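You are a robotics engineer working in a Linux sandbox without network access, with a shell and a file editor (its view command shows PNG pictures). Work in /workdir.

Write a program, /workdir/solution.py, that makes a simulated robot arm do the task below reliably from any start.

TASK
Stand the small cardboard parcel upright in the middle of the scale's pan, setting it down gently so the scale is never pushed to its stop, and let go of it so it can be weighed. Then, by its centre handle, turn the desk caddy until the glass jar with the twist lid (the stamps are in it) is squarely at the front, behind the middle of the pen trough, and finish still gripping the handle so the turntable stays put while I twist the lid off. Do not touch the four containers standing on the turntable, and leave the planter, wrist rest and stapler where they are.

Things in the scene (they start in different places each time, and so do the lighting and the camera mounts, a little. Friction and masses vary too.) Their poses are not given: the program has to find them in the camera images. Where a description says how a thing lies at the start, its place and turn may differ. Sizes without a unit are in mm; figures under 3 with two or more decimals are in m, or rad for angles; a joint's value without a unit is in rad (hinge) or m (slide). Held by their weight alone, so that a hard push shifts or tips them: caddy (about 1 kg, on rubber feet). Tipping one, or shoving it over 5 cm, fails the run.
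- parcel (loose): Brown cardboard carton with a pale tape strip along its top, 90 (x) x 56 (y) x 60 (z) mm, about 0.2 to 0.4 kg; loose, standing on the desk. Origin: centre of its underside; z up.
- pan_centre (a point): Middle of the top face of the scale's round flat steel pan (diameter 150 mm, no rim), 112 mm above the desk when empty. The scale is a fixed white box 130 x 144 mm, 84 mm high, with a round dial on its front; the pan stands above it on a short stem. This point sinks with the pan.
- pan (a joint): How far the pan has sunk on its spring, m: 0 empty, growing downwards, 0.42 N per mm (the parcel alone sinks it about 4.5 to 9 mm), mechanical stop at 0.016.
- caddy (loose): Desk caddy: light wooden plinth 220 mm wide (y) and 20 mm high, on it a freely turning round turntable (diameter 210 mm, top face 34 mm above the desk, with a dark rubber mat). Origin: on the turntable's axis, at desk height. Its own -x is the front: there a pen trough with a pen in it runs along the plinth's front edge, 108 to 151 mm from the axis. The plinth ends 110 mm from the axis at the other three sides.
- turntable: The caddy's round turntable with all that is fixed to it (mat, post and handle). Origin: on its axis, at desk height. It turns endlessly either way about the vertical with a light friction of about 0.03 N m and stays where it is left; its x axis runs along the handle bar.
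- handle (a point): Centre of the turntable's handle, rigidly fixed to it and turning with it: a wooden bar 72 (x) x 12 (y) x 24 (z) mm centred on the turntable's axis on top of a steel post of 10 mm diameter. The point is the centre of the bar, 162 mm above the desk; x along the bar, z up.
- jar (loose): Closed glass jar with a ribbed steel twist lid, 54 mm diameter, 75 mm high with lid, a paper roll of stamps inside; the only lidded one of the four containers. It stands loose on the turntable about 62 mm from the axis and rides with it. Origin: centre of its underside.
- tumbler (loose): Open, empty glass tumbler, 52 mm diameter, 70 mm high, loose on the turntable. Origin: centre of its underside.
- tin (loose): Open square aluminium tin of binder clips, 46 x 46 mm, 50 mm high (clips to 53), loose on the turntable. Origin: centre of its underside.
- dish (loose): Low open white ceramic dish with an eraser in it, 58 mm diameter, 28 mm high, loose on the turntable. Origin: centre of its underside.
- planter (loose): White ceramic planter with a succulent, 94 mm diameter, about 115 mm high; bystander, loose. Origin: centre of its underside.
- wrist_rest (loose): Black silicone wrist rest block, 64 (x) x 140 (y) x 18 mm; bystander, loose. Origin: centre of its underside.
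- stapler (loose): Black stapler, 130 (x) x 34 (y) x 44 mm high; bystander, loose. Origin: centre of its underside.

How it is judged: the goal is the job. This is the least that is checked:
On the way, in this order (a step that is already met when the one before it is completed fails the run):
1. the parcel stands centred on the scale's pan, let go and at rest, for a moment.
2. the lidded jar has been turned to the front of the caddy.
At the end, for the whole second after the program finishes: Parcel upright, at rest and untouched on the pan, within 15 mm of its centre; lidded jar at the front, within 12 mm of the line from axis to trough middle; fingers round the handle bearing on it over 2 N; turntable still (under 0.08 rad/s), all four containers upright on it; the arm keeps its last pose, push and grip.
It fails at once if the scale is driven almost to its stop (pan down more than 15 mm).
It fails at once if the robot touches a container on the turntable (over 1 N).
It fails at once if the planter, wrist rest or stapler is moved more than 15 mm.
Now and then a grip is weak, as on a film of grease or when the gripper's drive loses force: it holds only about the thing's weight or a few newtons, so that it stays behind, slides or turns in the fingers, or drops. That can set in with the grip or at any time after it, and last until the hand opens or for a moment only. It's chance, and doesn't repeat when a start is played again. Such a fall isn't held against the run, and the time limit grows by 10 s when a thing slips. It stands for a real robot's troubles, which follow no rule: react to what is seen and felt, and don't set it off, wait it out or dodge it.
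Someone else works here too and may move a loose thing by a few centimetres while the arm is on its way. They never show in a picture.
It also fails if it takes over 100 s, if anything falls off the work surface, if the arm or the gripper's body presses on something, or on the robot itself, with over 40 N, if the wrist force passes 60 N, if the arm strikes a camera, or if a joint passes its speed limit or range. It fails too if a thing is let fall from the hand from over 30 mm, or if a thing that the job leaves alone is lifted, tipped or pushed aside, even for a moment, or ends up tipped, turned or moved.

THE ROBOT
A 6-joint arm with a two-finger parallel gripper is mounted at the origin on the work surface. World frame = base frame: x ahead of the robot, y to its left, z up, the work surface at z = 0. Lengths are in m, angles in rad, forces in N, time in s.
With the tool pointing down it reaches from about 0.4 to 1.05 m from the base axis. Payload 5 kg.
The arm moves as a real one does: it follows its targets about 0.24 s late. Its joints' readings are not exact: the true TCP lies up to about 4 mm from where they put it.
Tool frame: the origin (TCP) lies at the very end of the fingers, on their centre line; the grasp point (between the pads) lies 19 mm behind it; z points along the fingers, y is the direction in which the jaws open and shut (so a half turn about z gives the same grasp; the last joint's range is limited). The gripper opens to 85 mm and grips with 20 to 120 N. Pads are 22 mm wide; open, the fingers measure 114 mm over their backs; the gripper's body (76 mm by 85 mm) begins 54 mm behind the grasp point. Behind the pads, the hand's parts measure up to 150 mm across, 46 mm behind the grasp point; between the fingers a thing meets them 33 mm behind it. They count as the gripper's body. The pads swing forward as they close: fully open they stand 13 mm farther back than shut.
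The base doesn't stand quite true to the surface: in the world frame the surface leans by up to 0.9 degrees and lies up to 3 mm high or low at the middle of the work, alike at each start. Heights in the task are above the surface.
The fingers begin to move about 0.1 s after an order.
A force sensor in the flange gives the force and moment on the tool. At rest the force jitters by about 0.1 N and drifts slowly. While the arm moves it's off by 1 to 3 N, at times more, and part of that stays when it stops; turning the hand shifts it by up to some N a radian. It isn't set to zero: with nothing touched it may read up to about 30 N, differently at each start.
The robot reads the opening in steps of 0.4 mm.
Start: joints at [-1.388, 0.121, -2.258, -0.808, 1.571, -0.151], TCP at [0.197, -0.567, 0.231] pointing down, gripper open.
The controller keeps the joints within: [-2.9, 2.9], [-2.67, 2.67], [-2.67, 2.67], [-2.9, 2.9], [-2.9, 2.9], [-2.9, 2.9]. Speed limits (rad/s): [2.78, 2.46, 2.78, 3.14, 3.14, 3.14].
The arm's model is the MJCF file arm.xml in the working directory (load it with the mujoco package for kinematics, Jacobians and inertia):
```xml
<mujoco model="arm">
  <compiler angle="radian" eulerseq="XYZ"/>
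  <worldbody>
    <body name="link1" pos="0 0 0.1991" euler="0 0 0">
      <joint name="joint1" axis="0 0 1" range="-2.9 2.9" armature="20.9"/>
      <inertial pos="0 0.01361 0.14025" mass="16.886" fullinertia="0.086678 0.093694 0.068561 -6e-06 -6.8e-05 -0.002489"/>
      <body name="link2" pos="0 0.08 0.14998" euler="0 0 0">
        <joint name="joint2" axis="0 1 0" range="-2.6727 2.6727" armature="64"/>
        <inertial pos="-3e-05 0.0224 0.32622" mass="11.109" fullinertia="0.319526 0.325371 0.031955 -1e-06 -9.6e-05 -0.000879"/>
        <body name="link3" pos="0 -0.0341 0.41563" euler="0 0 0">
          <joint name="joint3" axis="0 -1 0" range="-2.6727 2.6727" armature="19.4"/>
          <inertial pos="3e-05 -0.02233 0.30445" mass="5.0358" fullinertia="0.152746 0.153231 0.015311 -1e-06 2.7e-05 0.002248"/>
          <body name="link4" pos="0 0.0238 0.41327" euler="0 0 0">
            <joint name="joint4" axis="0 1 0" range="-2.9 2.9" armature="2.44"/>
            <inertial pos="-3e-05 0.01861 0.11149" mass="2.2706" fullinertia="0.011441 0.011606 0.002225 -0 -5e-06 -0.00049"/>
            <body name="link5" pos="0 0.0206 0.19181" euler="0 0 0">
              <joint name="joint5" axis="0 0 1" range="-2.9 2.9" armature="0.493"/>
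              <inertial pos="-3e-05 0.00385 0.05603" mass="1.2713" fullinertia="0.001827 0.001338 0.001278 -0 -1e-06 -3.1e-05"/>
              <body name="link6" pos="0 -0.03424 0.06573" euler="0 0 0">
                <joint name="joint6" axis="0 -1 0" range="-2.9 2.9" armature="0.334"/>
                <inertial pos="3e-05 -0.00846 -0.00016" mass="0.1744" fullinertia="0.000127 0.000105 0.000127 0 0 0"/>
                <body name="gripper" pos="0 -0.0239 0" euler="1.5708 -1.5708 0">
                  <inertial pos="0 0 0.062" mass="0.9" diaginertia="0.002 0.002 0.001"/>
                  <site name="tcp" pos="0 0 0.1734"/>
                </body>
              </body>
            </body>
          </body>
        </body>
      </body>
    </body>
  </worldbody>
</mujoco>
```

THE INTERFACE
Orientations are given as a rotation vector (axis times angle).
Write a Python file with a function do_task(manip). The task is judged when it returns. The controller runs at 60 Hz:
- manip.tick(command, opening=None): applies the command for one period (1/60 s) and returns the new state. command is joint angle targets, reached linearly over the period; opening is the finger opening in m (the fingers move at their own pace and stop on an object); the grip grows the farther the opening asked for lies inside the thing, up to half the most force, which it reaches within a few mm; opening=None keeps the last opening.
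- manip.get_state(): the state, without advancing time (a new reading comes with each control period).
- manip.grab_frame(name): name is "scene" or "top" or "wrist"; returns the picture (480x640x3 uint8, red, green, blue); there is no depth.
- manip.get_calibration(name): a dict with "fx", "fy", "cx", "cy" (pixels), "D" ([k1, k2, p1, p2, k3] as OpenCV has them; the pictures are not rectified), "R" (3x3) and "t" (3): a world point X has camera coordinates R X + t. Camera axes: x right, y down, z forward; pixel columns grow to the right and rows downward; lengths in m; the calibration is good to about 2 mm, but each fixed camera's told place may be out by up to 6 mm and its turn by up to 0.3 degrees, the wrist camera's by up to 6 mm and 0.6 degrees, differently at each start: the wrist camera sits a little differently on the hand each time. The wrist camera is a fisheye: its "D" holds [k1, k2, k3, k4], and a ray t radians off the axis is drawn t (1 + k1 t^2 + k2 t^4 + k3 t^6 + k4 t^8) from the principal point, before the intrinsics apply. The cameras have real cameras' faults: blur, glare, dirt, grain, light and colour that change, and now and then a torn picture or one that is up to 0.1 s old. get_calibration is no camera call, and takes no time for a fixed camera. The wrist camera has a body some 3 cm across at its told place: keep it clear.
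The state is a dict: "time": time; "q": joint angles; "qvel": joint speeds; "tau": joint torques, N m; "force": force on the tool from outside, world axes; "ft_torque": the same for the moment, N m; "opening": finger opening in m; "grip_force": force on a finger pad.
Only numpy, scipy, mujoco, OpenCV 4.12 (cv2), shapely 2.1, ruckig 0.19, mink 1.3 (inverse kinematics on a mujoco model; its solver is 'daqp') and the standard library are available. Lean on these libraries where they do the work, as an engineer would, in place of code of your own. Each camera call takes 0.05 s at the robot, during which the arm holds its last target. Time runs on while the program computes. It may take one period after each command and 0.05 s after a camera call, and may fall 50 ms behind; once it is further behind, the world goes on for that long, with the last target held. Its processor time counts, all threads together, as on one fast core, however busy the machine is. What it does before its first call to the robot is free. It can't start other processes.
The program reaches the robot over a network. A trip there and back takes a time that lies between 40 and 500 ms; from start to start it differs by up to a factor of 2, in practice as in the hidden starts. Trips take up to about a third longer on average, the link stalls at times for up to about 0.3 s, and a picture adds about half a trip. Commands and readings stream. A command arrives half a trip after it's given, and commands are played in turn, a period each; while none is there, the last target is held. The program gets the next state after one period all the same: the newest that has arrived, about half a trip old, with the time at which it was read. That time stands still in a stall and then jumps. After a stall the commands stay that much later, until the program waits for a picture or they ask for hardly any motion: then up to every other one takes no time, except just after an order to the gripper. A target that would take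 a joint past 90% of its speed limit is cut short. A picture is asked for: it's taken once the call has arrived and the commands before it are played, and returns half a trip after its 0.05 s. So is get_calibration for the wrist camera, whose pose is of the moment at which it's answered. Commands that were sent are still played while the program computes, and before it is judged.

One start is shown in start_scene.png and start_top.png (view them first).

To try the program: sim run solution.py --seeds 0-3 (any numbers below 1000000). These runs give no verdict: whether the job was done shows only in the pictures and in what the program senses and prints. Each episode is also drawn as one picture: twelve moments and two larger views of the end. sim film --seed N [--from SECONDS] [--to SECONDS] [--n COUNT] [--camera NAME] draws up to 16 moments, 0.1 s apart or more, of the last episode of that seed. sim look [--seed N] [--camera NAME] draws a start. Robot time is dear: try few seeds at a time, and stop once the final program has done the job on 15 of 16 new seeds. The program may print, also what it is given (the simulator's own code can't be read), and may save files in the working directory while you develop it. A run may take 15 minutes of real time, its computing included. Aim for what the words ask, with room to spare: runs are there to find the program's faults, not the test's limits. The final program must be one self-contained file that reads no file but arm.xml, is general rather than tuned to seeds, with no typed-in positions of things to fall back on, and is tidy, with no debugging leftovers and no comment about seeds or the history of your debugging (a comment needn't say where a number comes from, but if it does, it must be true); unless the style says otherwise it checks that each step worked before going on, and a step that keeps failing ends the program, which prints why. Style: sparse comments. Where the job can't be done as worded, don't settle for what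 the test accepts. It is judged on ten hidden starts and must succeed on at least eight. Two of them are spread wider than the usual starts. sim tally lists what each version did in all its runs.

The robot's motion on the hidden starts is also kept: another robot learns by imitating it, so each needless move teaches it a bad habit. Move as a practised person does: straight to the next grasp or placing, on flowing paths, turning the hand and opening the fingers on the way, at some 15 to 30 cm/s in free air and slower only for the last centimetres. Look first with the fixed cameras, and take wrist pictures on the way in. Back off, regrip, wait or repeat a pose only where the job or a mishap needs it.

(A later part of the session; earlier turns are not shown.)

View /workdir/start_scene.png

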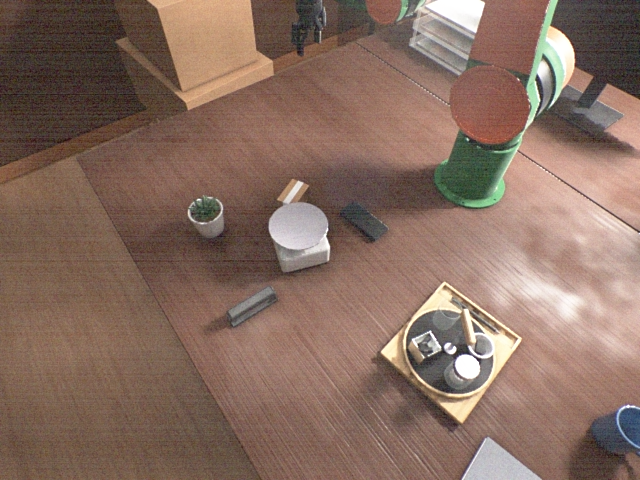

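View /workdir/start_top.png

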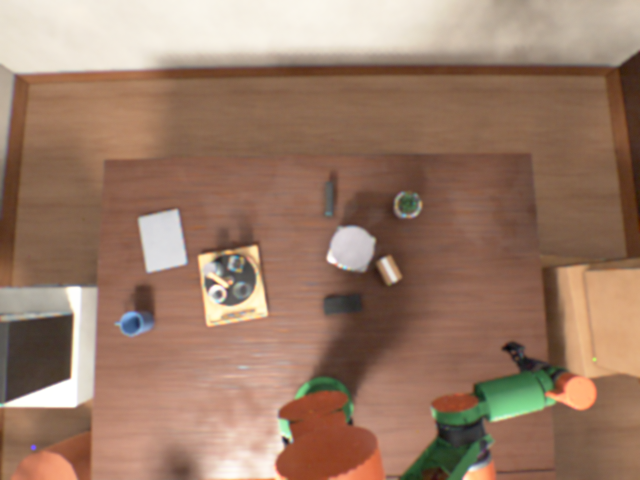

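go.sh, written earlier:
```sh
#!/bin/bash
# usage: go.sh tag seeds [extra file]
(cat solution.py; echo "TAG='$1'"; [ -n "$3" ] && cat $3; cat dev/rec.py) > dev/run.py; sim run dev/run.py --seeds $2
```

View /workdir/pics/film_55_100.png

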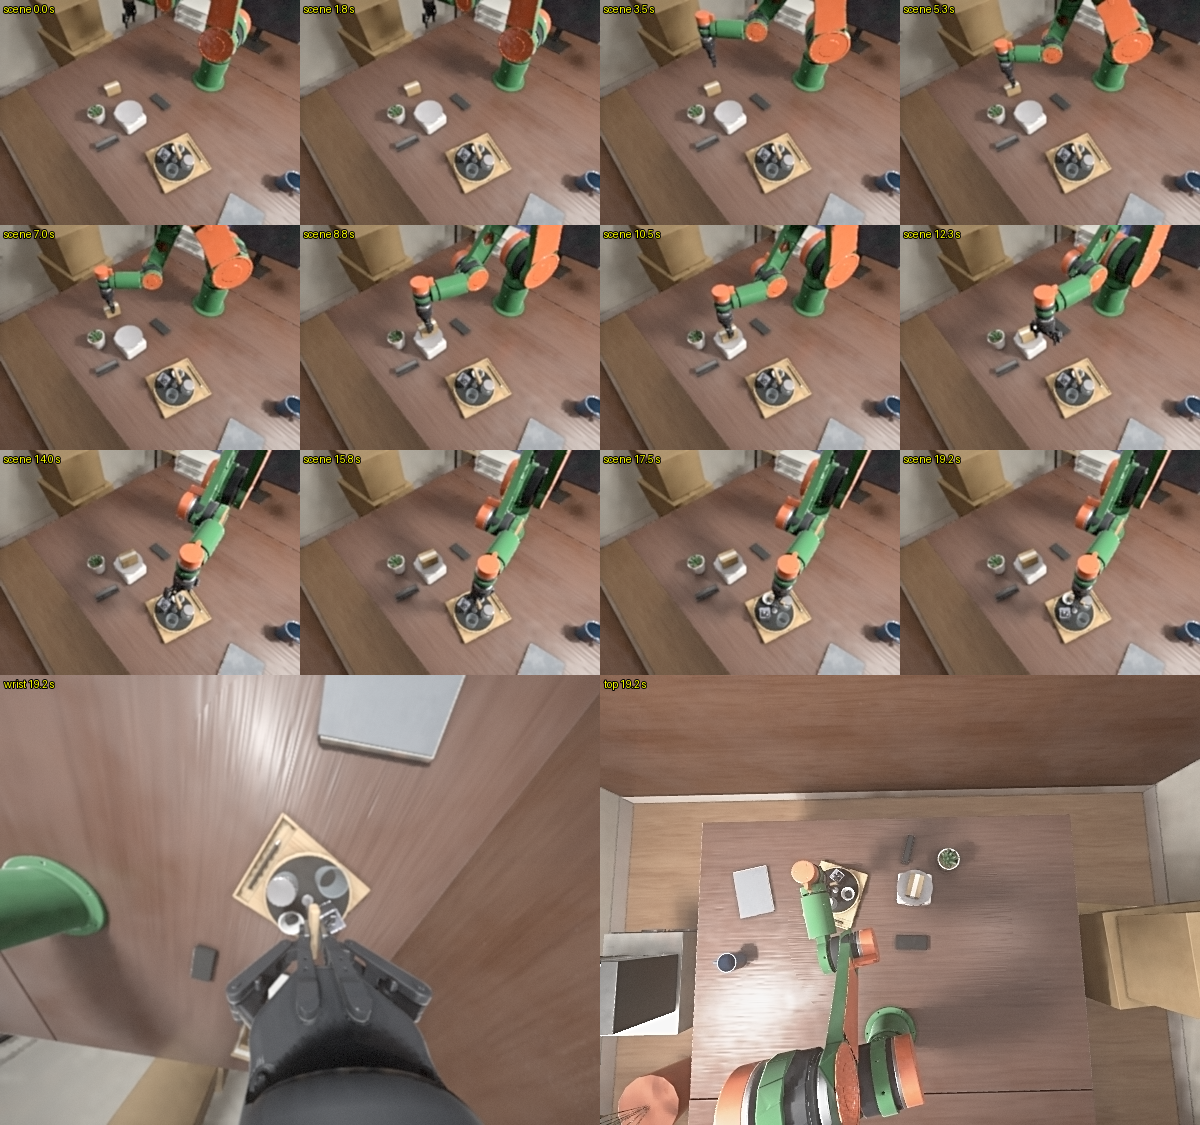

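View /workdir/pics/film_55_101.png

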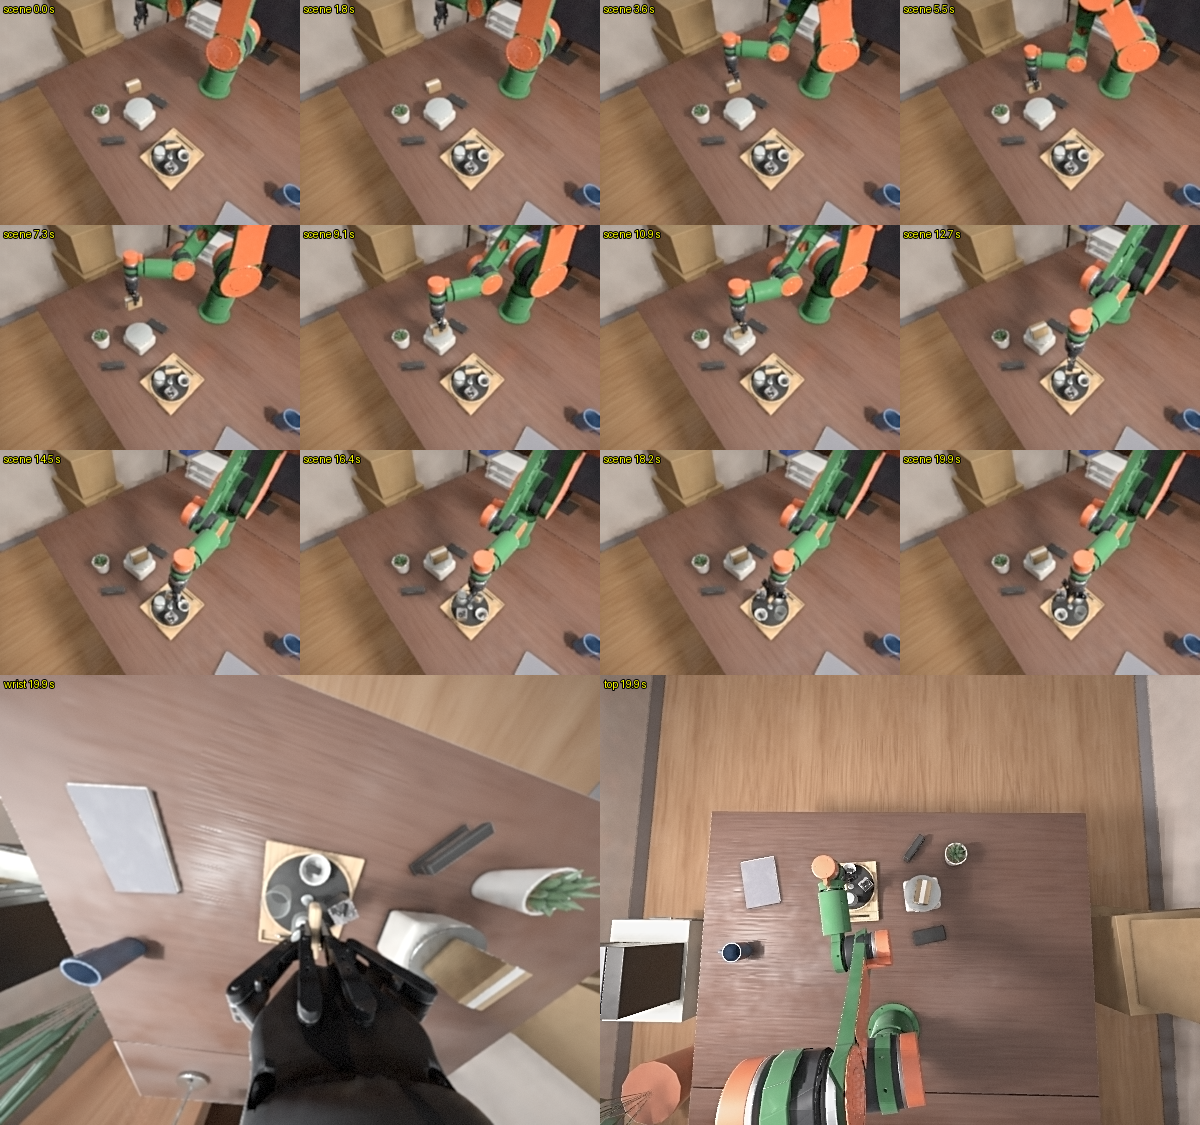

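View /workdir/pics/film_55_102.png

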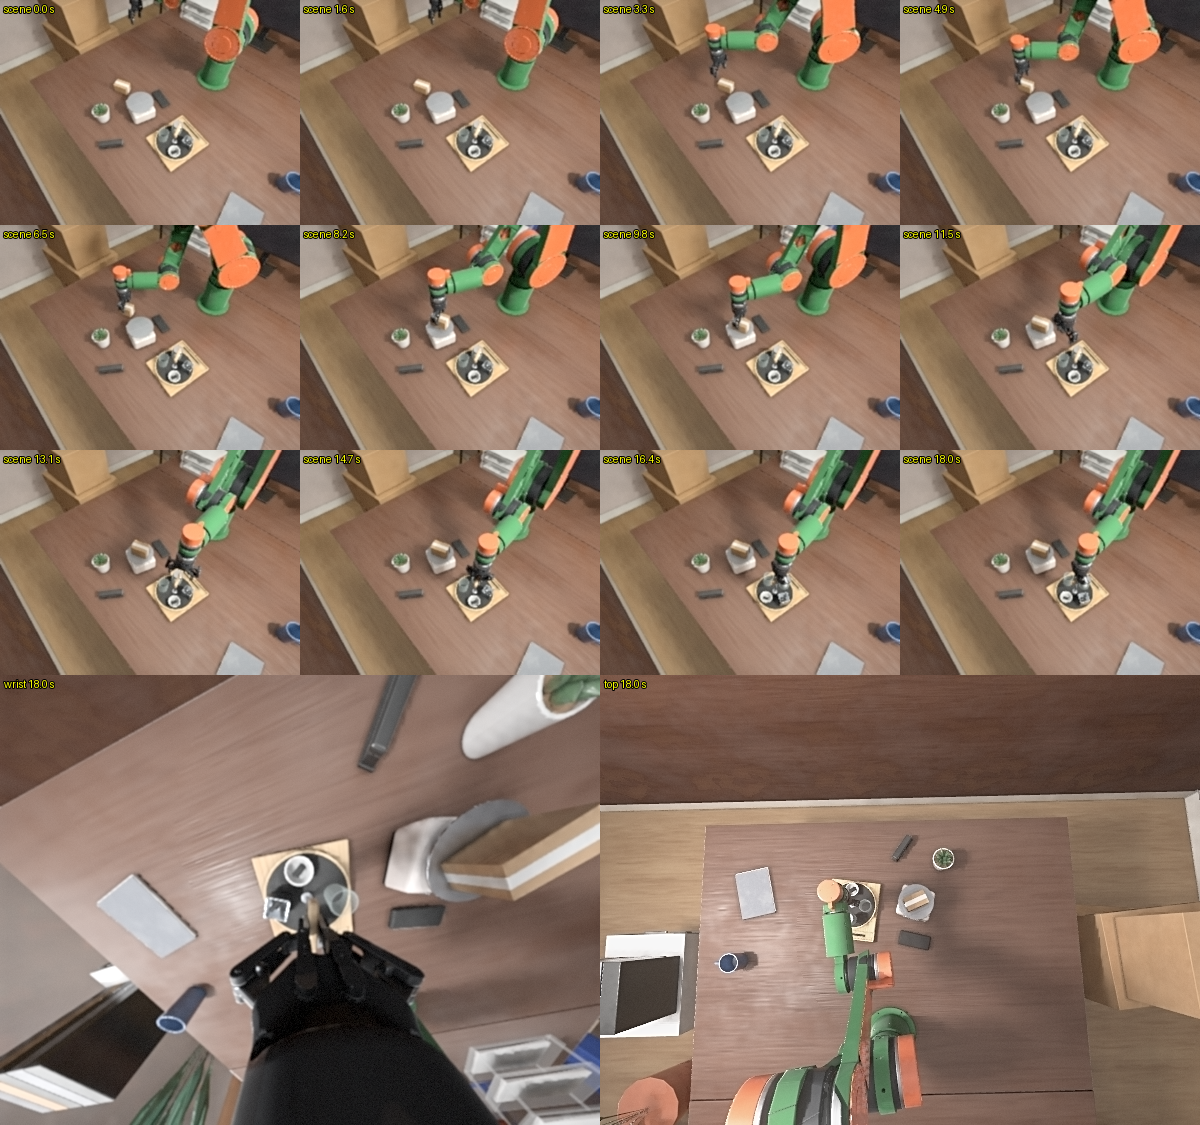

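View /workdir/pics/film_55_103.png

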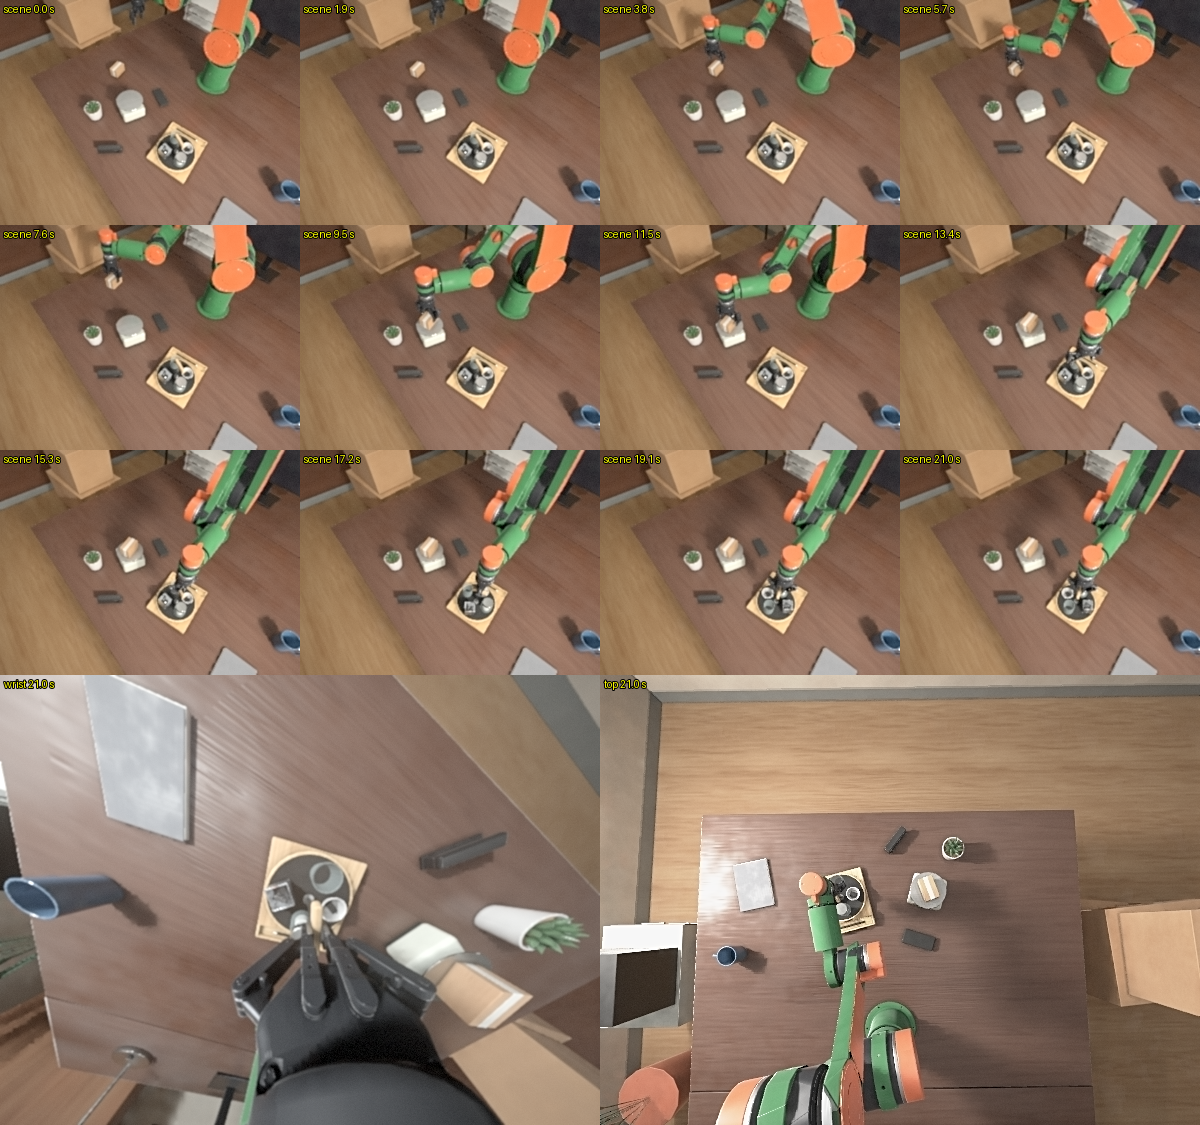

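```bash
cd /workdir && cat dev/lg.py; cat dev/go.sh; ls -t data | head -50
```

```text
import sys,pickle,numpy as np,mujoco
np.set_printoptions(precision=2,suppress=True,linewidth=200)
d=pickle.load(open(sys.argv[1],'rb'));a,b,st=map(float,sys.argv[2:5])
m=mujoco.MjModel.from_xml_path('arm.xml');D=mujoco.MjData(m)
def fk(q): D.qpos[:]=q;mujoco.mj_kinematics(m,D);return D.site_xpos[0]*1000
f0=d['log'][0][2]['force'];t0=d['log'][0][2]['ft_torque'];pk={p['k'] for p in d['pics']}
for k,(q,o,s) in enumerate(d['log']):
  if a<=s['time']<=b and (k%st==0 or k in pk or k+1 in pk):
    c=fk(q);p=fk(s['q'])
    print('P' if k in pk else ' ','%.2f'%s['time'],np.round(c,1),np.round(p-c,1),'q6 %.2f'%s['q'][5],'F',s['force']-f0,'Mz %.3f'%(s['ft_torque']-t0)[2],'o %.1f %.1f g %.1f'%(o*1000,s['opening']*1000,s['grip_force']))
#!/bin/bash
# usage: go.sh tag seeds [extra file]
(cat solution.py; echo "TAG='$1'"; [ -n "$3" ] && cat $3; cat dev/rec.py) > dev/run.py; python -m py_compile dev/run.py && sim run dev/run.py --seeds $2
s_1799221613565.pkl
s_1799221408602.pkl
s_1799221255137.pkl
s_1799221176254.pkl
s_1799220871052.pkl
c_1799220622904.pkl
c_1799220619824.pkl
c_1799220619176.pkl
c_1799220617653.pkl
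s_1799220548320.pkl
s_1799220395381.pkl
s_1799220209905.pkl
s_1799220114958.pkl
s_1799220032423.pkl
s_1799219919812.pkl
s_1799219600713.pkl
s_1799219536465.pkl
s_1799219453174.pkl
s_1799219347708.pkl
b_1799219055555.pkl
b_1799219048375.pkl
b_1799219003138.pkl
b_1799219002058.pkl
b_1799218989333.pkl
b_1799218986990.pkl
a_1799218626294.pkl
a_1799218549530.pkl
a_1799218548194.pkl
col_1799217942296.pkl
col_1799217940668.pkl
col_1799217889941.pkl
cap_1799217630186.pkl
cap_1799217630170.pkl
cap_1799217628985.pkl
cap_1799217623575.pkl
cap_1799217615761.pkl
cap_1799217615663.pkl
cap_1799217614849.pkl
cap_1799217610458.pkl
cap_1799217600793.pkl
cap_1799217599785.pkl
cap_1799217599496.pkl
cap_1799217596369.pkl
cap_1799217551193.pkl
cap_1799217550520.pkl
```

```bash
cd /workdir && for f in data/c_*.pkl; do echo $f; python dev/lg.py $f 8.3 12.3 5 | cut -c1-150; done
```

```text
data/c_1799220617653.pkl
P 8.71 [ 620. -106.  162.] [-0.4 -1.1  0.2] q6 1.70 F [ 0.7  -0.91 -1.71] Mz 0.015 o 44.0 54.9 g 63.6
  8.72 [ 620. -106.  162.] [-0.4 -1.   0.2] q6 1.70 F [ 0.81 -0.93 -1.63] Mz 0.021 o 44.0 54.9 g 63.6
  8.81 [ 620.  -106.1  161.9] [-0.3 -0.5  0.1] q6 1.70 F [ 0.57 -1.2  -1.89] Mz 0.015 o 44.0 54.9 g 63.6
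  8.89 [ 619.9 -107.9  159.8] [-0.1  1.6  2.1] q6 1.70 F [ 0.48 -1.29 -1.32] Mz 0.012 o 44.0 54.9 g 63.6
  8.97 [ 619.7 -112.6  152.7] [0.1 6.4 9.2] q6 1.70 F [ 0.59 -1.1  -1.47] Mz 0.014 o 44.0 54.9 g 63.6
  9.04 [ 619.6 -116.2  144. ] [ 0.3 10.  18. ] q6 1.70 F [ 0.78 -1.1  -1.5 ] Mz 0.020 o 44.0 54.9 g 63.6
  9.14 [ 619.6 -117.2  139.5] [ 0.4 11.1 22.4] q6 1.70 F [ 0.83 -1.16 -1.37] Mz 0.040 o 44.0 54.9 g 63.6
  9.18 [ 619.5 -117.6  136.2] [ 0.4 11.5 25.5] q6 1.70 F [ 0.84 -0.95 -1.23] Mz 0.027 o 44.0 54.9 g 63.6
  9.18 [ 619.5 -117.8  132.9] [ 0.4 11.6 28.9] q6 1.70 F [ 0.84 -0.95 -1.23] Mz 0.027 o 44.0 54.9 g 63.6
  9.18 [ 619.5 -117.8  130. ] [ 0.4 11.7 31.7] q6 1.70 F [ 0.84 -0.95 -1.23] Mz 0.027 o 44.0 54.9 g 63.6
  9.45 [ 619.5 -117.8  129.6] [ 0.6  4.4 19.3] q6 1.69 F [ 0.07 -0.7  -2.41] Mz 0.022 o 44.0 54.9 g 63.6
  9.51 [ 619.5 -117.8  129.6] [-0.2  3.1 14.4] q6 1.68 F [ 0.59 -1.3  -1.62] Mz 0.024 o 44.0 54.9 g 63.6
  9.62 [ 619.5 -117.8  129.6] [-0.7  1.9 10.2] q6 1.68 F [ 0.18 -0.83 -2.35] Mz 0.018 o 44.0 54.9 g 63.6
  9.72 [ 619.5 -117.8  129.6] [ 0.6  0.9 10.8] q6 1.68 F [ 0.3  -1.   -1.26] Mz 0.009 o 44.0 54.9 g 63.6
  9.81 [ 619.5 -117.8  129.6] [ 1.5  0.3 10.4] q6 1.68 F [ 1.13 -1.35 -1.16] Mz 0.015 o 44.0 54.9 g 63.6
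  9.88 [ 619.5 -117.8  129.6] [1.5 0.1 8.3] q6 1.68 F [ 1.04 -0.94 -1.18] Mz 0.028 o 44.0 54.9 g 63.6
  9.97 [ 619.5 -117.8  129.6] [0.4 0.2 3.5] q6 1.68 F [ 1.66 -0.38  0.11] Mz 0.036 o 44.0 54.9 g 63.8
  10.06 [ 619.5 -117.8  129.6] [-0.2  0.3  0.6] q6 1.68 F [ 2.16 -0.7   0.51] Mz 0.048 o 44.0 54.9 g 63.8
  10.13 [ 619.5 -117.8  129.6] [-0.3  0.2 -0.2] q6 1.68 F [ 0.54 -0.27  0.91] Mz 0.023 o 44.0 54.9 g 63.9
  10.22 [ 619.5 -117.8  129.6] [-0.1  0.1  0. ] q6 1.68 F [ 0.29 -0.35  1.11] Mz 0.017 o 85.0 54.9 g 63.9
  10.28 [ 619.5 -117.8  129.6] [0.  0.1 0.1] q6 1.68 F [ 0.3  -0.26  0.97] Mz 0.021 o 85.0 54.9 g 63.9
  10.36 [ 619.5 -117.8  129.6] [0.  0.  0.2] q6 1.68 F [ 0.15 -0.25  0.54] Mz 0.022 o 85.0 54.9 g 63.9
  10.43 [ 619.5 -117.8  131.5] [ 0.1  0.  -1.7] q6 1.68 F [ 0.61 -0.22  0.59] Mz 0.021 o 85.0 54.9 g 63.9
  10.55 [ 619.5 -117.8  139. ] [ 0.1 -0.  -9.1] q6 1.68 F [ 0.56 -0.4   1.21] Mz 0.039 o 85.0 70.1 g 0.0
  10.63 [ 619.5 -117.8  152.7] [  0.2  -0.1 -22.8] q6 1.68 F [ 0.8  -0.48  1.17] Mz 0.038 o 85.0 81.2 g 0.0
  10.71 [ 619.5 -117.8  172.5] [  0.1  -0.  -42.6] q6 1.68 F [ 0.92 -0.69  1.  ] Mz 0.037 o 85.0 85.0 g 0.0
  10.78 [ 619.5 -117.1  195.5] [  0.   -0.7 -65.5] q6 1.68 F [ 0.85 -0.66  0.72] Mz 0.032 o 85.0 85.0 g 0.0
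  10.88 [ 618.9 -109.8  215.3] [ -0.8  -7.6 -83.2] q6 1.68 F [ 1.15 -1.18 -0.53] Mz 0.021 o 85.0 85.0 g 0.0
  10.94 [617.5 -93.7 222.5] [ -0.4 -23.3 -86.3] q6 1.68 F [ 0.6  -1.04 -0.79] Mz 0.042 o 85.0 85.0 g 0.0
  10.94 [616.  -75.9 221.8] [  1.1 -41.1 -85.6] q6 1.68 F [ 0.6  -1.04 -0.79] Mz 0.042 o 85.0 85.0 g 0.0
  11.14 [614.5 -58.  220.4] [  3.  -58.8 -47.7] q6 1.67 F [ 0.14 -0.21  0.43] Mz 0.031 o 85.0 85.0 g 0.0
  11.22 [613.  -40.2 219. ] [  6.6 -76.1 -25.9] q6 1.67 F [0.68 0.05 2.47] Mz 0.039 o 85.0 85.0 g 0.0
  11.28 [611.5 -22.3 217.6] [  8.9 -93.1 -14.9] q6 1.66 F [2.09 0.09 2.27] Mz 0.005 o 85.0 85.0 g 0.0
  11.39 [610.   -4.5 216.2] [   9.6 -103.2   -1.1] q6 1.62 F [ 1.56 -2.62 -0.07] Mz 0.003 o 85.0 85.0 g 0.0
  11.47 [608.5  13.4 214.8] [  10.9 -110.1    5.5] q6 1.57 F [ 1.85 -1.74  0.92] Mz 0.023 o 85.0 85.0 g 0.0
  11.54 [606.9  31.2 213.5] [  11.7 -116.5    8.8] q6 1.52 F [1.53 0.4  1.37] Mz -0.008 o 85.0 85.0 g 0.0
  11.63 [605.4  49.1 212.1] [  11.4 -116.6   10.3] q6 1.45 F [ 0.96 -0.45  1.48] Mz -0.018 o 85.0 85.0 g 0.0
  11.72 [603.9  66.9 210.7] [  10.8 -117.2   10.3] q6 1.37 F [ 0.02 -2.73  0.58] Mz -0.013 o 85.0 85.0 g 0.0
  11.79 [602.4  84.8 209.3] [  10.8 -119.4   10.6] q6 1.31 F [ 2.37 -2.03  0.57] Mz -0.016 o 85.0 85.0 g 0.0
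  11.89 [600.9 102.6 207.9] [  10.6 -116.1   10.5] q6 1.21 F [-0.1  -1.4   0.86] Mz -0.004 o 85.0 85.0 g 0.0
  11.97 [599.4 120.5 206.6] [  10.7 -116.2   10.6] q6 1.14 F [-1.97 -0.46  1.75] Mz -0.005 o 85.0 85.0 g 0.0
  12.05 [597.9 138.3 205.2] [  10.9 -118.1   11.1] q6 1.07 F [-1.36  0.18  1.19] Mz -0.013 o 85.0 85.0 g 0.0
  12.14 [596.4 156.2 203.8] [  11.  -116.4   11.7] q6 0.98 F [-0.76 -1.22 -0.28] Mz -0.022 o 85.0 85.0 g 0.0
  12.22 [594.9 173.8 202.4] [  11.1 -116.2   12. ] q6 0.91 F [-0.84 -1.73  1.44] Mz -0.005 o 85.0 85.0 g 0.0
data/c_1799220619176.pkl
  8.30 [ 580. -102.  162.] [ -2.4 -16.2   1.6] q6 1.85 F [ 2.44  0.11 -2.98] Mz -0.513 o 44.0 54.9 g 64.0
  8.32 [ 580. -102.  162.] [ -2.1 -14.4   1.6] q6 1.85 F [ 1.59  0.55 -3.5 ] Mz -0.483 o 44.0 54.9 g 64.0
P 8.68 [ 580. -102.  162.] [-0.3 -2.3  0.2] q6 1.87 F [ 1.79 -0.34 -3.61] Mz -0.468 o 44.0 54.9 g 64.0
  8.71 [ 580. -102.  162.] [-0.3 -1.9  0.1] q6 1.87 F [ 2.19 -0.1  -3.6 ] Mz -0.490 o 44.0 54.9 g 64.0
  8.82 [ 580.  -102.2  161.4] [-0.2 -1.   0.6] q6 1.87 F [ 1.48  0.17 -3.19] Mz -0.495 o 44.0 54.9 g 64.0
  8.89 [ 580.1 -103.5  156.6] [-0.2  0.8  5.4] q6 1.87 F [ 1.94 -0.15 -3.35] Mz -0.494 o 44.0 54.9 g 64.0
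  8.98 [ 580.2 -105.6  146.3] [-0.3  3.1 15.7] q6 1.87 F [ 1.78 -0.64 -3.67] Mz -0.487 o 44.0 54.9 g 64.0
  9.05 [ 580.3 -106.7  137.2] [-0.3  4.4 24.8] q6 1.87 F [ 2.2  -0.6  -3.71] Mz -0.489 o 44.0 54.9 g 64.0
  9.16 [ 580.3 -106.9  133. ] [ 0.1  4.6 28.9] q6 1.87 F [ 1.96 -0.48 -3.18] Mz -0.504 o 44.0 54.9 g 64.0
  9.24 [ 580.3 -107.1  129.7] [ 0.8  4.3 30.9] q6 1.87 F [ 2.29  0.36 -2.61] Mz -0.495 o 44.0 54.9 g 64.0
  9.32 [ 580.3 -107.1  126.4] [ 1.1  3.5 29.4] q6 1.87 F [ 2.51  0.03 -2.56] Mz -0.488 o 44.0 54.9 g 64.0
  9.40 [ 580.3 -107.1  123.8] [ 0.7  2.5 24.8] q6 1.87 F [ 1.52 -1.33 -1.73] Mz -0.492 o 44.0 54.9 g 64.0
  9.49 [ 580.3 -107.1  123.5] [-0.7  1.7 15.2] q6 1.87 F [ 2.08 -0.2  -3.42] Mz -0.491 o 44.0 54.9 g 64.0
  9.55 [ 580.3 -107.1  123.5] [-1.4  1.3 10.2] q6 1.87 F [ 1.53 -1.34 -3.95] Mz -0.497 o 44.0 54.9 g 64.0
  9.66 [ 580.3 -107.1  123.5] [-1.1  0.8  5.5] q6 1.87 F [ 1.03 -0.69 -2.01] Mz -0.486 o 44.0 54.9 g 64.1
  9.72 [ 580.3 -107.1  123.5] [-0.4  0.4  4.3] q6 1.87 F [ 0.8  -0.52 -1.67] Mz -0.495 o 44.0 54.9 g 64.1
  9.80 [ 580.3 -107.1  123.5] [0.1 0.2 3.3] q6 1.87 F [ 1.25 -0.35 -1.23] Mz -0.515 o 44.0 54.9 g 64.2
  9.89 [ 580.3 -107.1  123.5] [0.3 0.1 2.2] q6 1.87 F [ 1.21 -0.18 -0.04] Mz -0.503 o 44.0 54.9 g 64.3
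  9.99 [ 580.3 -107.1  123.5] [0.3 0.  1.5] q6 1.87 F [1.7  0.61 0.36] Mz -0.513 o 44.0 54.9 g 64.3
  10.06 [ 580.3 -107.1  123.5] [0.3 0.  1.2] q6 1.87 F [1.53 0.41 0.39] Mz -0.509 o 44.0 54.9 g 64.3
  10.16 [ 580.3 -107.1  123.5] [ 0.3 -0.   1. ] q6 1.87 F [1.89 0.6  0.38] Mz -0.496 o 44.0 54.9 g 64.3
  10.24 [ 580.3 -107.1  123.5] [ 0.3 -0.   0.7] q6 1.87 F [2.52 0.3  0.66] Mz -0.482 o 44.0 54.9 g 64.3
  10.31 [ 580.3 -107.1  123.5] [ 0.2 -0.   0.6] q6 1.87 F [2.66 0.24 0.63] Mz -0.469 o 85.0 54.9 g 64.3
  10.39 [ 580.3 -107.1  123.5] [ 0.2 -0.1  0.4] q6 1.87 F [ 2.6  -0.34  0.91] Mz -0.461 o 85.0 54.9 g 64.4
  10.49 [ 580.3 -107.1  123.5] [ 0.1 -0.1  0.2] q6 1.87 F [ 2.69 -0.35  0.69] Mz -0.455 o 85.0 54.9 g 64.4
  10.57 [ 580.3 -107.1  124.7] [ 0.1 -0.1 -1. ] q6 1.87 F [ 2.91 -0.61  0.9 ] Mz -0.462 o 85.0 54.9 g 64.4
  10.66 [ 580.3 -107.1  130.9] [ 0.  -0.  -7.3] q6 1.87 F [ 1.5  -0.64  0.68] Mz -0.503 o 85.0 62.0 g 0.0
  10.74 [ 580.3 -107.1  143.4] [  0.   -0.  -19.9] q6 1.87 F [ 1.82 -0.57  0.8 ] Mz -0.478 o 85.0 73.8 g 0.0
  10.82 [ 580.3 -107.1  162.1] [ -0.   -0.  -38.6] q6 1.87 F [ 1.67 -0.34  0.94] Mz -0.468 o 85.0 83.5 g 0.0
  10.90 [ 580.3 -107.   185. ] [ -0.   -0.1 -61.4] q6 1.87 F [ 1.67 -0.75  0.72] Mz -0.482 o 85.0 85.0 g 0.0
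  10.99 [ 580.8 -103.4  207.3] [ -1.4  -3.4 -83.6] q6 1.87 F [ 1.8  -0.28 -0.08] Mz -0.495 o 85.0 85.0 g 0.0
  11.07 [583.  -89.1 220.8] [ -4.9 -17.2 -93.9] q6 1.87 F [2.54 0.04 0.09] Mz -0.486 o 85.0 85.0 g 0.0
  11.15 [586.  -69.7 221.9] [ -8.8 -36.4 -87.5] q6 1.87 F [ 2.09  0.16 -1.08] Mz -0.485 o 85.0 85.0 g 0.0
  11.19 [588.9 -49.9 220.4] [-12.1 -56.  -79.6] q6 1.87 F [ 2.24 -0.45 -1.51] Mz -0.475 o 85.0 85.0 g 0.0
  11.32 [591.9 -30.1 218.8] [-13.9 -75.9 -50.8] q6 1.86 F [ 1.87 -1.6  -0.82] Mz -0.484 o 85.0 85.0 g 0.0
  11.41 [594.9 -10.4 217.2] [-14.1 -92.2 -25.2] q6 1.85 F [ 1.81 -3.06  0.15] Mz -0.488 o 85.0 85.0 g 0.0
  11.49 [597.9   9.4 215.6] [ -13.6 -102.8   -5.5] q6 1.82 F [ 0.24 -0.96  3.56] Mz -0.462 o 85.0 85.0 g 0.0
  11.55 [600.9  29.1 214. ] [ -14.5 -112.9    3.7] q6 1.80 F [ 0.83 -0.15  1.68] Mz -0.465 o 85.0 85.0 g 0.0
  11.64 [603.9  48.9 212.3] [ -15.3 -114.1    9.1] q6 1.75 F [-0.85 -3.67  0.74] Mz -0.399 o 85.0 85.0 g 0.0
  11.72 [606.9  68.6 210.7] [ -16.8 -117.3    9.8] q6 1.71 F [ 1.16 -1.39  0.95] Mz -0.401 o 85.0 85.0 g 0.0
  11.78 [609.9  88.4 209.1] [ -18.  -121.9   10.2] q6 1.67 F [1.79 0.14 0.78] Mz -0.361 o 85.0 85.0 g 0.0
  11.91 [612.9 108.2 207.5] [ -17.2 -112.6    9.5] q6 1.60 F [2.57 0.01 0.02] Mz -0.292 o 85.0 85.0 g 0.0
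  11.97 [615.9 127.9 205.9] [ -18.2 -118.7   10. ] q6 1.56 F [ 1.51 -0.16  1.58] Mz -0.226 o 85.0 85.0 g 0.0
  12.07 [618.9 147.7 204.3] [ -17.3 -113.     9.9] q6 1.49 F [ 2.52 -2.55  1.  ] Mz -0.204 o 85.0 85.0 g 0.0
  12.16 [621.8 167.2 202.8] [ -17.2 -112.9   10. ] q6 1.44 F [ 1.14 -0.41  0.66] Mz -0.144 o 85.0 85.0 g 0.0
  12.23 [624.3 183.8 201.4] [ -17.1 -111.8    9.9] q6 1.40 F [ 0.23  0.19 -0.28] Mz -0.100 o 85.0 85.0 g 0.0
data/c_1799220619824.pkl
P 8.49 [ 556. -102.  162.] [-0.8 -1.6 -0.4] q6 2.54 F [ 4.25  0.44 -3.24] Mz -0.367 o 44.0 54.9 g 63.8
  8.57 [ 556. -102.  162.] [-0.4 -1.2 -0.1] q6 2.54 F [ 3.74  0.66 -2.33] Mz -0.344 o 44.0 54.9 g 63.8
  8.67 [ 555.5 -102.6  160.3] [ 0.2 -0.1  1.6] q6 2.54 F [ 3.37  0.77 -2.4 ] Mz -0.354 o 44.0 54.9 g 63.8
  8.73 [ 553.9 -104.5  153.2] [1.9 2.  8.7] q6 2.54 F [ 3.63  0.57 -2.67] Mz -0.357 o 44.0 54.9 g 63.8
  8.83 [ 552.5 -106.1  143.2] [ 3.4  3.9 18.8] q6 2.54 F [ 3.86  0.69 -2.58] Mz -0.343 o 44.0 54.9 g 63.8
  8.91 [ 552.1 -106.6  137.5] [ 4.   4.4 24.5] q6 2.54 F [ 3.27  0.57 -2.58] Mz -0.321 o 44.0 54.9 g 63.8
  8.98 [ 551.9 -106.8  134.2] [ 4.8  4.2 27.9] q6 2.54 F [ 3.84  0.57 -2.6 ] Mz -0.338 o 44.0 54.9 g 63.8
  9.08 [ 551.9 -106.9  130.8] [ 5.7  3.  28.7] q6 2.54 F [ 4.07  0.24 -0.95] Mz -0.347 o 44.0 54.9 g 63.8
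  9.16 [ 551.8 -106.9  127.7] [ 4.3  2.  25.4] q6 2.54 F [ 4.53  0.87 -2.02] Mz -0.341 o 44.0 54.9 g 63.8
  9.24 [ 551.8 -106.9  126.7] [ 1.3  1.6 16.9] q6 2.53 F [ 2.34  1.93 -3.39] Mz -0.359 o 44.0 54.9 g 63.8
  9.32 [ 551.8 -106.9  126.7] [-0.8  1.3  9.5] q6 2.53 F [ 3.93  1.32 -2.91] Mz -0.337 o 44.0 54.9 g 63.7
  9.41 [ 551.8 -106.9  126.7] [-0.8  0.8  5.8] q6 2.53 F [ 2.83  1.1  -2.03] Mz -0.328 o 44.0 54.9 g 63.9
  9.49 [ 551.8 -106.9  126.7] [-0.1  0.3  4.1] q6 2.53 F [ 2.88  1.02 -1.  ] Mz -0.339 o 44.0 54.9 g 63.9
  9.55 [ 551.8 -106.9  126.7] [0.2 0.1 3.1] q6 2.53 F [ 2.94  0.89 -0.33] Mz -0.367 o 44.0 54.9 g 63.9
  9.67 [ 551.8 -106.9  126.7] [0.3 0.1 1.8] q6 2.53 F [ 3.71  1.76 -0.04] Mz -0.340 o 44.0 54.9 g 63.9
  9.75 [ 551.8 -106.9  126.7] [0.3 0.  1.4] q6 2.53 F [3.01 1.43 0.01] Mz -0.339 o 44.0 54.9 g 64.0
  9.82 [ 551.8 -106.9  126.7] [ 0.3 -0.   1.2] q6 2.53 F [3.02 1.81 0.12] Mz -0.352 o 44.0 54.9 g 64.0
  9.90 [ 551.8 -106.9  126.7] [ 0.3 -0.   1. ] q6 2.53 F [3.42 1.58 0.49] Mz -0.364 o 44.0 54.9 g 64.0
  9.99 [ 551.8 -106.9  126.7] [ 0.3 -0.1  0.8] q6 2.53 F [3.96 1.47 0.56] Mz -0.327 o 44.0 54.9 g 64.0
  10.07 [ 551.8 -106.9  126.7] [ 0.3 -0.1  0.6] q6 2.53 F [4.17 0.94 0.8 ] Mz -0.321 o 44.0 54.9 g 64.0
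  10.16 [ 551.8 -106.9  126.7] [ 0.2 -0.   0.4] q6 2.53 F [4.25 0.99 0.63] Mz -0.311 o 85.0 54.9 g 64.1
  10.24 [ 551.8 -106.9  126.7] [ 0.2 -0.1  0.2] q6 2.53 F [4.42 0.92 0.81] Mz -0.315 o 85.0 54.9 g 64.1
  10.32 [ 551.8 -106.9  126.7] [ 0.2 -0.1  0.2] q6 2.53 F [4.18 0.88 0.96] Mz -0.306 o 85.0 54.9 g 64.1
  10.41 [ 551.8 -106.9  128.6] [ 0.  -0.  -1.8] q6 2.53 F [3.22 0.69 0.64] Mz -0.319 o 85.0 65.7 g 0.0
  10.49 [ 551.8 -106.9  136.1] [-0.1  0.  -9.4] q6 2.53 F [3.48 1.02 0.43] Mz -0.345 o 85.0 77.2 g 0.0
  10.57 [ 551.8 -106.9  149.9] [ -0.1   0.  -23.2] q6 2.53 F [3.45 1.21 0.51] Mz -0.323 o 85.0 84.6 g 0.0
  10.65 [ 551.8 -106.9  169.7] [ -0.1   0.  -43. ] q6 2.53 F [3.33 1.17 0.53] Mz -0.332 o 85.0 85.0 g 0.0
  10.74 [ 551.8 -106.6  192.7] [ -1.    0.1 -66. ] q6 2.53 F [ 3.48  1.28 -0.3 ] Mz -0.330 o 85.0 85.0 g 0.0
  10.79 [ 551.7 -103.   213.5] [ -1.8  -3.2 -85.5] q6 2.53 F [ 3.65  0.66 -0.6 ] Mz -0.311 o 85.0 85.0 g 0.0
  10.92 [551.4 -93.9 222.9] [ -3.1 -11.6 -83.3] q6 2.53 F [ 4.61  0.93 -1.92] Mz -0.311 o 85.0 85.0 g 0.0
  11.00 [551.  -83.3 223. ] [ -2.5 -22.4 -68.1] q6 2.53 F [ 4.6  -0.16 -2.83] Mz -0.336 o 85.0 85.0 g 0.0
  11.08 [550.6 -72.7 222.1] [ -0.7 -33.3 -46.9] q6 2.52 F [ 5.14 -0.1  -0.46] Mz -0.320 o 85.0 85.0 g 0.0
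  11.16 [550.2 -62.  221.2] [  1.5 -42.4 -26.5] q6 2.48 F [ 3.87 -0.7   0.42] Mz -0.342 o 85.0 85.0 g 0.0
  11.24 [549.9 -51.3 220.3] [  3.5 -48.1  -8.2] q6 2.41 F [2.74 1.56 1.32] Mz -0.352 o 85.0 85.0 g 0.0
  11.30 [549.5 -40.7 219.4] [  4.  -53.3  -0.2] q6 2.34 F [3.4  0.27 2.51] Mz -0.362 o 85.0 85.0 g 0.0
  11.41 [549.1 -30.  218.5] [  4.  -52.    5.3] q6 2.20 F [1.21 0.49 1.13] Mz -0.380 o 85.0 85.0 g 0.0
  11.49 [548.7 -19.3 217.6] [  3.5 -52.5   5.6] q6 2.08 F [3.04 1.43 0.59] Mz -0.360 o 85.0 85.0 g 0.0
  11.57 [548.3  -8.7 216.7] [  2.8 -52.6   5.1] q6 1.96 F [3.6  2.49 2.08] Mz -0.342 o 85.0 85.0 g 0.0
  11.66 [547.9   2.  215.8] [  2.3 -52.6   4.8] q6 1.83 F [1.56 0.91 2.13] Mz -0.303 o 85.0 85.0 g 0.0
  11.73 [547.6  12.6 214.9] [  2.1 -53.7   4.9] q6 1.72 F [2.27 2.   0.92] Mz -0.290 o 85.0 85.0 g 0.0
  11.82 [547.2  23.3 214. ] [  2.2 -53.8   5.2] q6 1.59 F [ 1.21  2.25 -0.51] Mz -0.242 o 85.0 85.0 g 0.0
  11.89 [546.8  34.  213.1] [  2.3 -55.    5.5] q6 1.48 F [-0.47  1.03 -0.54] Mz -0.179 o 85.0 85.0 g 0.0
  11.98 [546.4  44.6 212.2] [  2.3 -54.2   5.9] q6 1.34 F [1.83 0.27 1.33] Mz -0.123 o 85.0 85.0 g 0.0
  12.08 [546.   55.3 211.3] [  2.4 -52.5   6.3] q6 1.19 F [ 1.17 -0.69  0.22] Mz -0.073 o 85.0 85.0 g 0.0
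  12.17 [545.7  66.  210.4] [  2.4 -52.7   6.4] q6 1.06 F [ 1.03 -0.52 -1.26] Mz 0.014 o 85.0 85.0 g 0.0
  12.24 [545.3  76.6 209.5] [  2.5 -53.8   6.5] q6 0.95 F [-0.41 -2.36  0.02] Mz 0.058 o 85.0 85.0 g 0.0
data/c_1799220622904.pkl
  8.37 [ 554.6 -249.5  162. ] [ -37.  -137.4   -5.3] q6 -0.49 F [ 1.93 -0.05 -1.93] Mz 0.172 o 44.0 54.9 g 63.9
  8.44 [ 561.1 -227.1  162. ] [ -40.4 -147.3   -2.3] q6 -0.47 F [ 1.19 -0.02 -2.69] Mz 0.155 o 44.0 54.9 g 63.9
  8.53 [ 567.6 -204.8  162. ] [ -42.  -149.1   -2.1] q6 -0.44 F [ 1.41  0.21 -3.76] Mz 0.192 o 44.0 54.9 g 63.9
  8.61 [ 573.3 -185.   162. ] [ -43.1 -150.    -2.5] q6 -0.41 F [ 1.92  2.32 -1.55] Mz 0.163 o 44.0 54.9 g 63.9
  8.67 [ 577.4 -171.   162. ] [ -43.2 -148.8   -2.6] q6 -0.39 F [ 2.91  0.31 -2.77] Mz 0.159 o 44.0 54.9 g 63.9
  8.78 [ 579.6 -163.5  162. ] [ -36.5 -126.    -1.6] q6 -0.34 F [ 3.26  0.59 -4.43] Mz 0.166 o 44.0 54.9 g 63.9
  8.82 [ 580. -162.  162.] [ -33.7 -116.5   -1.4] q6 -0.33 F [ 3.8  -0.21 -2.86] Mz 0.171 o 44.0 54.9 g 63.9
  8.82 [ 580. -162.  162.] [ -33.7 -116.5   -1.4] q6 -0.33 F [ 3.8  -0.21 -2.86] Mz 0.171 o 44.0 54.9 g 63.9
  9.03 [ 580. -162.  162.] [-17.7 -61.5  -1.1] q6 -0.23 F [ 3.55  3.05 -2.86] Mz 0.144 o 44.0 54.9 g 63.9
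  9.10 [ 580. -162.  162.] [-13.1 -45.1  -1.1] q6 -0.21 F [ 2.85  3.81 -1.21] Mz 0.176 o 44.0 54.9 g 63.9
  9.18 [ 580. -162.  162.] [ -8.3 -27.7  -1.2] q6 -0.18 F [ 1.78  2.67 -3.52] Mz 0.149 o 44.0 54.9 g 63.9
  9.22 [ 580. -162.  162.] [ -6.7 -22.   -1.1] q6 -0.17 F [ 1.73  2.79 -3.67] Mz 0.153 o 44.0 54.9 g 63.9
P 9.58 [ 580. -162.  162.] [-0.7 -2.7 -0.2] q6 -0.13 F [ 2.05  1.14 -2.88] Mz 0.162 o 44.0 54.9 g 63.9
  9.62 [ 580. -162.  162.] [-0.6 -2.4 -0.2] q6 -0.13 F [ 1.89  1.08 -3.14] Mz 0.153 o 44.0 54.9 g 63.9
  9.69 [ 580.  -162.1  161.7] [-0.5 -1.6  0.1] q6 -0.13 F [ 1.62  0.96 -3.  ] Mz 0.161 o 44.0 54.9 g 63.9
  9.75 [ 580.1 -163.6  158.2] [-0.6  0.3  3.7] q6 -0.13 F [ 1.9   1.01 -3.18] Mz 0.145 o 44.0 54.9 g 63.9
  9.83 [ 580.3 -166.6  148.9] [-0.6  3.7 12.9] q6 -0.13 F [ 2.04  0.97 -2.85] Mz 0.160 o 44.0 54.9 g 63.9
  9.96 [ 580.4 -168.5  139. ] [-0.6  6.1 23. ] q6 -0.13 F [ 1.89  1.29 -2.93] Mz 0.161 o 44.0 54.9 g 63.9
  10.03 [ 580.5 -169.1  134.1] [-0.3  6.6 28.1] q6 -0.13 F [ 2.26  1.33 -2.95] Mz 0.155 o 44.0 54.9 g 63.9
  10.11 [ 580.5 -169.3  130.7] [ 0.3  6.5 31.3] q6 -0.13 F [ 1.95  1.2  -2.35] Mz 0.159 o 44.0 54.9 g 63.9
  10.19 [ 580.5 -169.3  127.4] [ 0.7  5.8 32.1] q6 -0.13 F [ 2.66  2.04 -2.77] Mz 0.162 o 44.0 54.9 g 63.9
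  10.27 [ 580.5 -169.4  124.5] [ 0.9  4.4 30.4] q6 -0.13 F [ 2.44  1.62 -2.54] Mz 0.144 o 44.0 54.9 g 63.9
  10.33 [ 580.5 -169.4  123.8] [ 0.6  3.  24.7] q6 -0.13 F [ 2.76  1.63 -1.86] Mz 0.162 o 44.0 54.9 g 63.9
  10.46 [ 580.5 -169.4  123.8] [-0.8  1.7 12.1] q6 -0.14 F [ 2.44  1.73 -3.38] Mz 0.142 o 44.0 54.9 g 63.9
  10.52 [ 580.5 -169.4  123.8] [-1.1  1.3  8.2] q6 -0.14 F [ 2.17  1.57 -3.87] Mz 0.161 o 44.0 54.9 g 63.9
  10.61 [ 580.5 -169.4  123.8] [-0.7  0.7  5. ] q6 -0.14 F [ 1.92  1.47 -1.31] Mz 0.153 o 44.0 54.9 g 64.0
  10.70 [ 580.5 -169.4  123.8] [-0.1  0.3  3.4] q6 -0.14 F [ 2.13  1.34 -0.79] Mz 0.152 o 44.0 54.9 g 64.0
  10.78 [ 580.5 -169.4  123.8] [0.2 0.1 2.4] q6 -0.14 F [ 1.77  1.94 -0.42] Mz 0.160 o 44.0 54.9 g 64.0
  10.85 [ 580.5 -169.4  123.8] [0.2 0.1 1.9] q6 -0.14 F [1.64 1.98 0.09] Mz 0.143 o 44.0 54.9 g 64.1
  10.92 [ 580.5 -169.4  123.8] [ 0.3 -0.   1.6] q6 -0.14 F [1.64 2.12 0.46] Mz 0.144 o 44.0 54.9 g 64.1
  10.98 [ 580.5 -169.4  123.8] [ 0.4 -0.   1.3] q6 -0.14 F [1.73 2.2  0.39] Mz 0.149 o 44.0 54.9 g 64.1
  11.11 [ 580.5 -169.4  123.8] [ 0.3 -0.1  1. ] q6 -0.14 F [2.22 1.94 0.22] Mz 0.145 o 44.0 54.9 g 64.2
  11.21 [ 580.5 -169.4  123.8] [ 0.3 -0.1  0.7] q6 -0.14 F [3.03 1.87 0.36] Mz 0.144 o 44.0 54.9 g 64.2
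  11.28 [ 580.5 -169.4  123.8] [ 0.2 -0.1  0.5] q6 -0.14 F [3.02 1.53 0.32] Mz 0.162 o 85.0 54.9 g 64.2
  11.35 [ 580.5 -169.4  123.8] [ 0.2 -0.1  0.4] q6 -0.14 F [3.15 1.69 0.17] Mz 0.167 o 85.0 54.9 g 64.2
  11.42 [ 580.5 -169.4  123.9] [ 0.1 -0.1  0.3] q6 -0.14 F [3.25 1.45 0.38] Mz 0.161 o 85.0 54.9 g 64.2
  11.53 [ 580.5 -169.4  125. ] [ 0.1 -0.1 -0.9] q6 -0.14 F [3.37 1.47 0.43] Mz 0.174 o 85.0 54.9 g 64.2
  11.61 [ 580.5 -169.4  131.3] [ 0.  -0.1 -7.3] q6 -0.14 F [2.25 1.63 0.37] Mz 0.134 o 85.0 64.6 g 0.0
  11.68 [ 580.5 -169.4  143.8] [ -0.   -0.  -19.9] q6 -0.14 F [2.14 1.46 0.07] Mz 0.131 o 85.0 74.9 g 0.0
  11.78 [ 580.5 -169.4  162.4] [ -0.1   0.1 -38.6] q6 -0.14 F [2.36 1.49 0.2 ] Mz 0.150 o 85.0 85.0 g 0.0
  11.86 [ 580.5 -169.3  185.3] [ -0.1  -0.1 -61.4] q6 -0.14 F [2.51 1.36 0.42] Mz 0.156 o 85.0 85.0 g 0.0
  11.95 [ 580.5 -165.   207.6] [ -0.9  -3.9 -83.6] q6 -0.14 F [ 2.35  2.14 -0.64] Mz 0.156 o 85.0 85.0 g 0.0
  12.03 [ 580.5 -148.4  221. ] [ -2.1 -20.  -93.8] q6 -0.14 F [ 1.56  1.91 -0.83] Mz 0.154 o 85.0 85.0 g 0.0
  12.12 [ 580.5 -125.8  222.4] [ -3.1 -42.1 -86.4] q6 -0.14 F [ 2.15  1.62 -0.83] Mz 0.149 o 85.0 85.0 g 0.0
  12.21 [ 580.6 -102.9  221. ] [ -3.2 -65.  -68.5] q6 -0.14 F [ 1.14  1.33 -0.28] Mz 0.160 o 85.0 85.0 g 0.0
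  12.23 [580.6 -80.  219.6] [ -2.9 -88.  -61.4] q6 -0.14 F [ 1.76  1.76 -0.18] Mz 0.165 o 85.0 85.0 g 0.0
```

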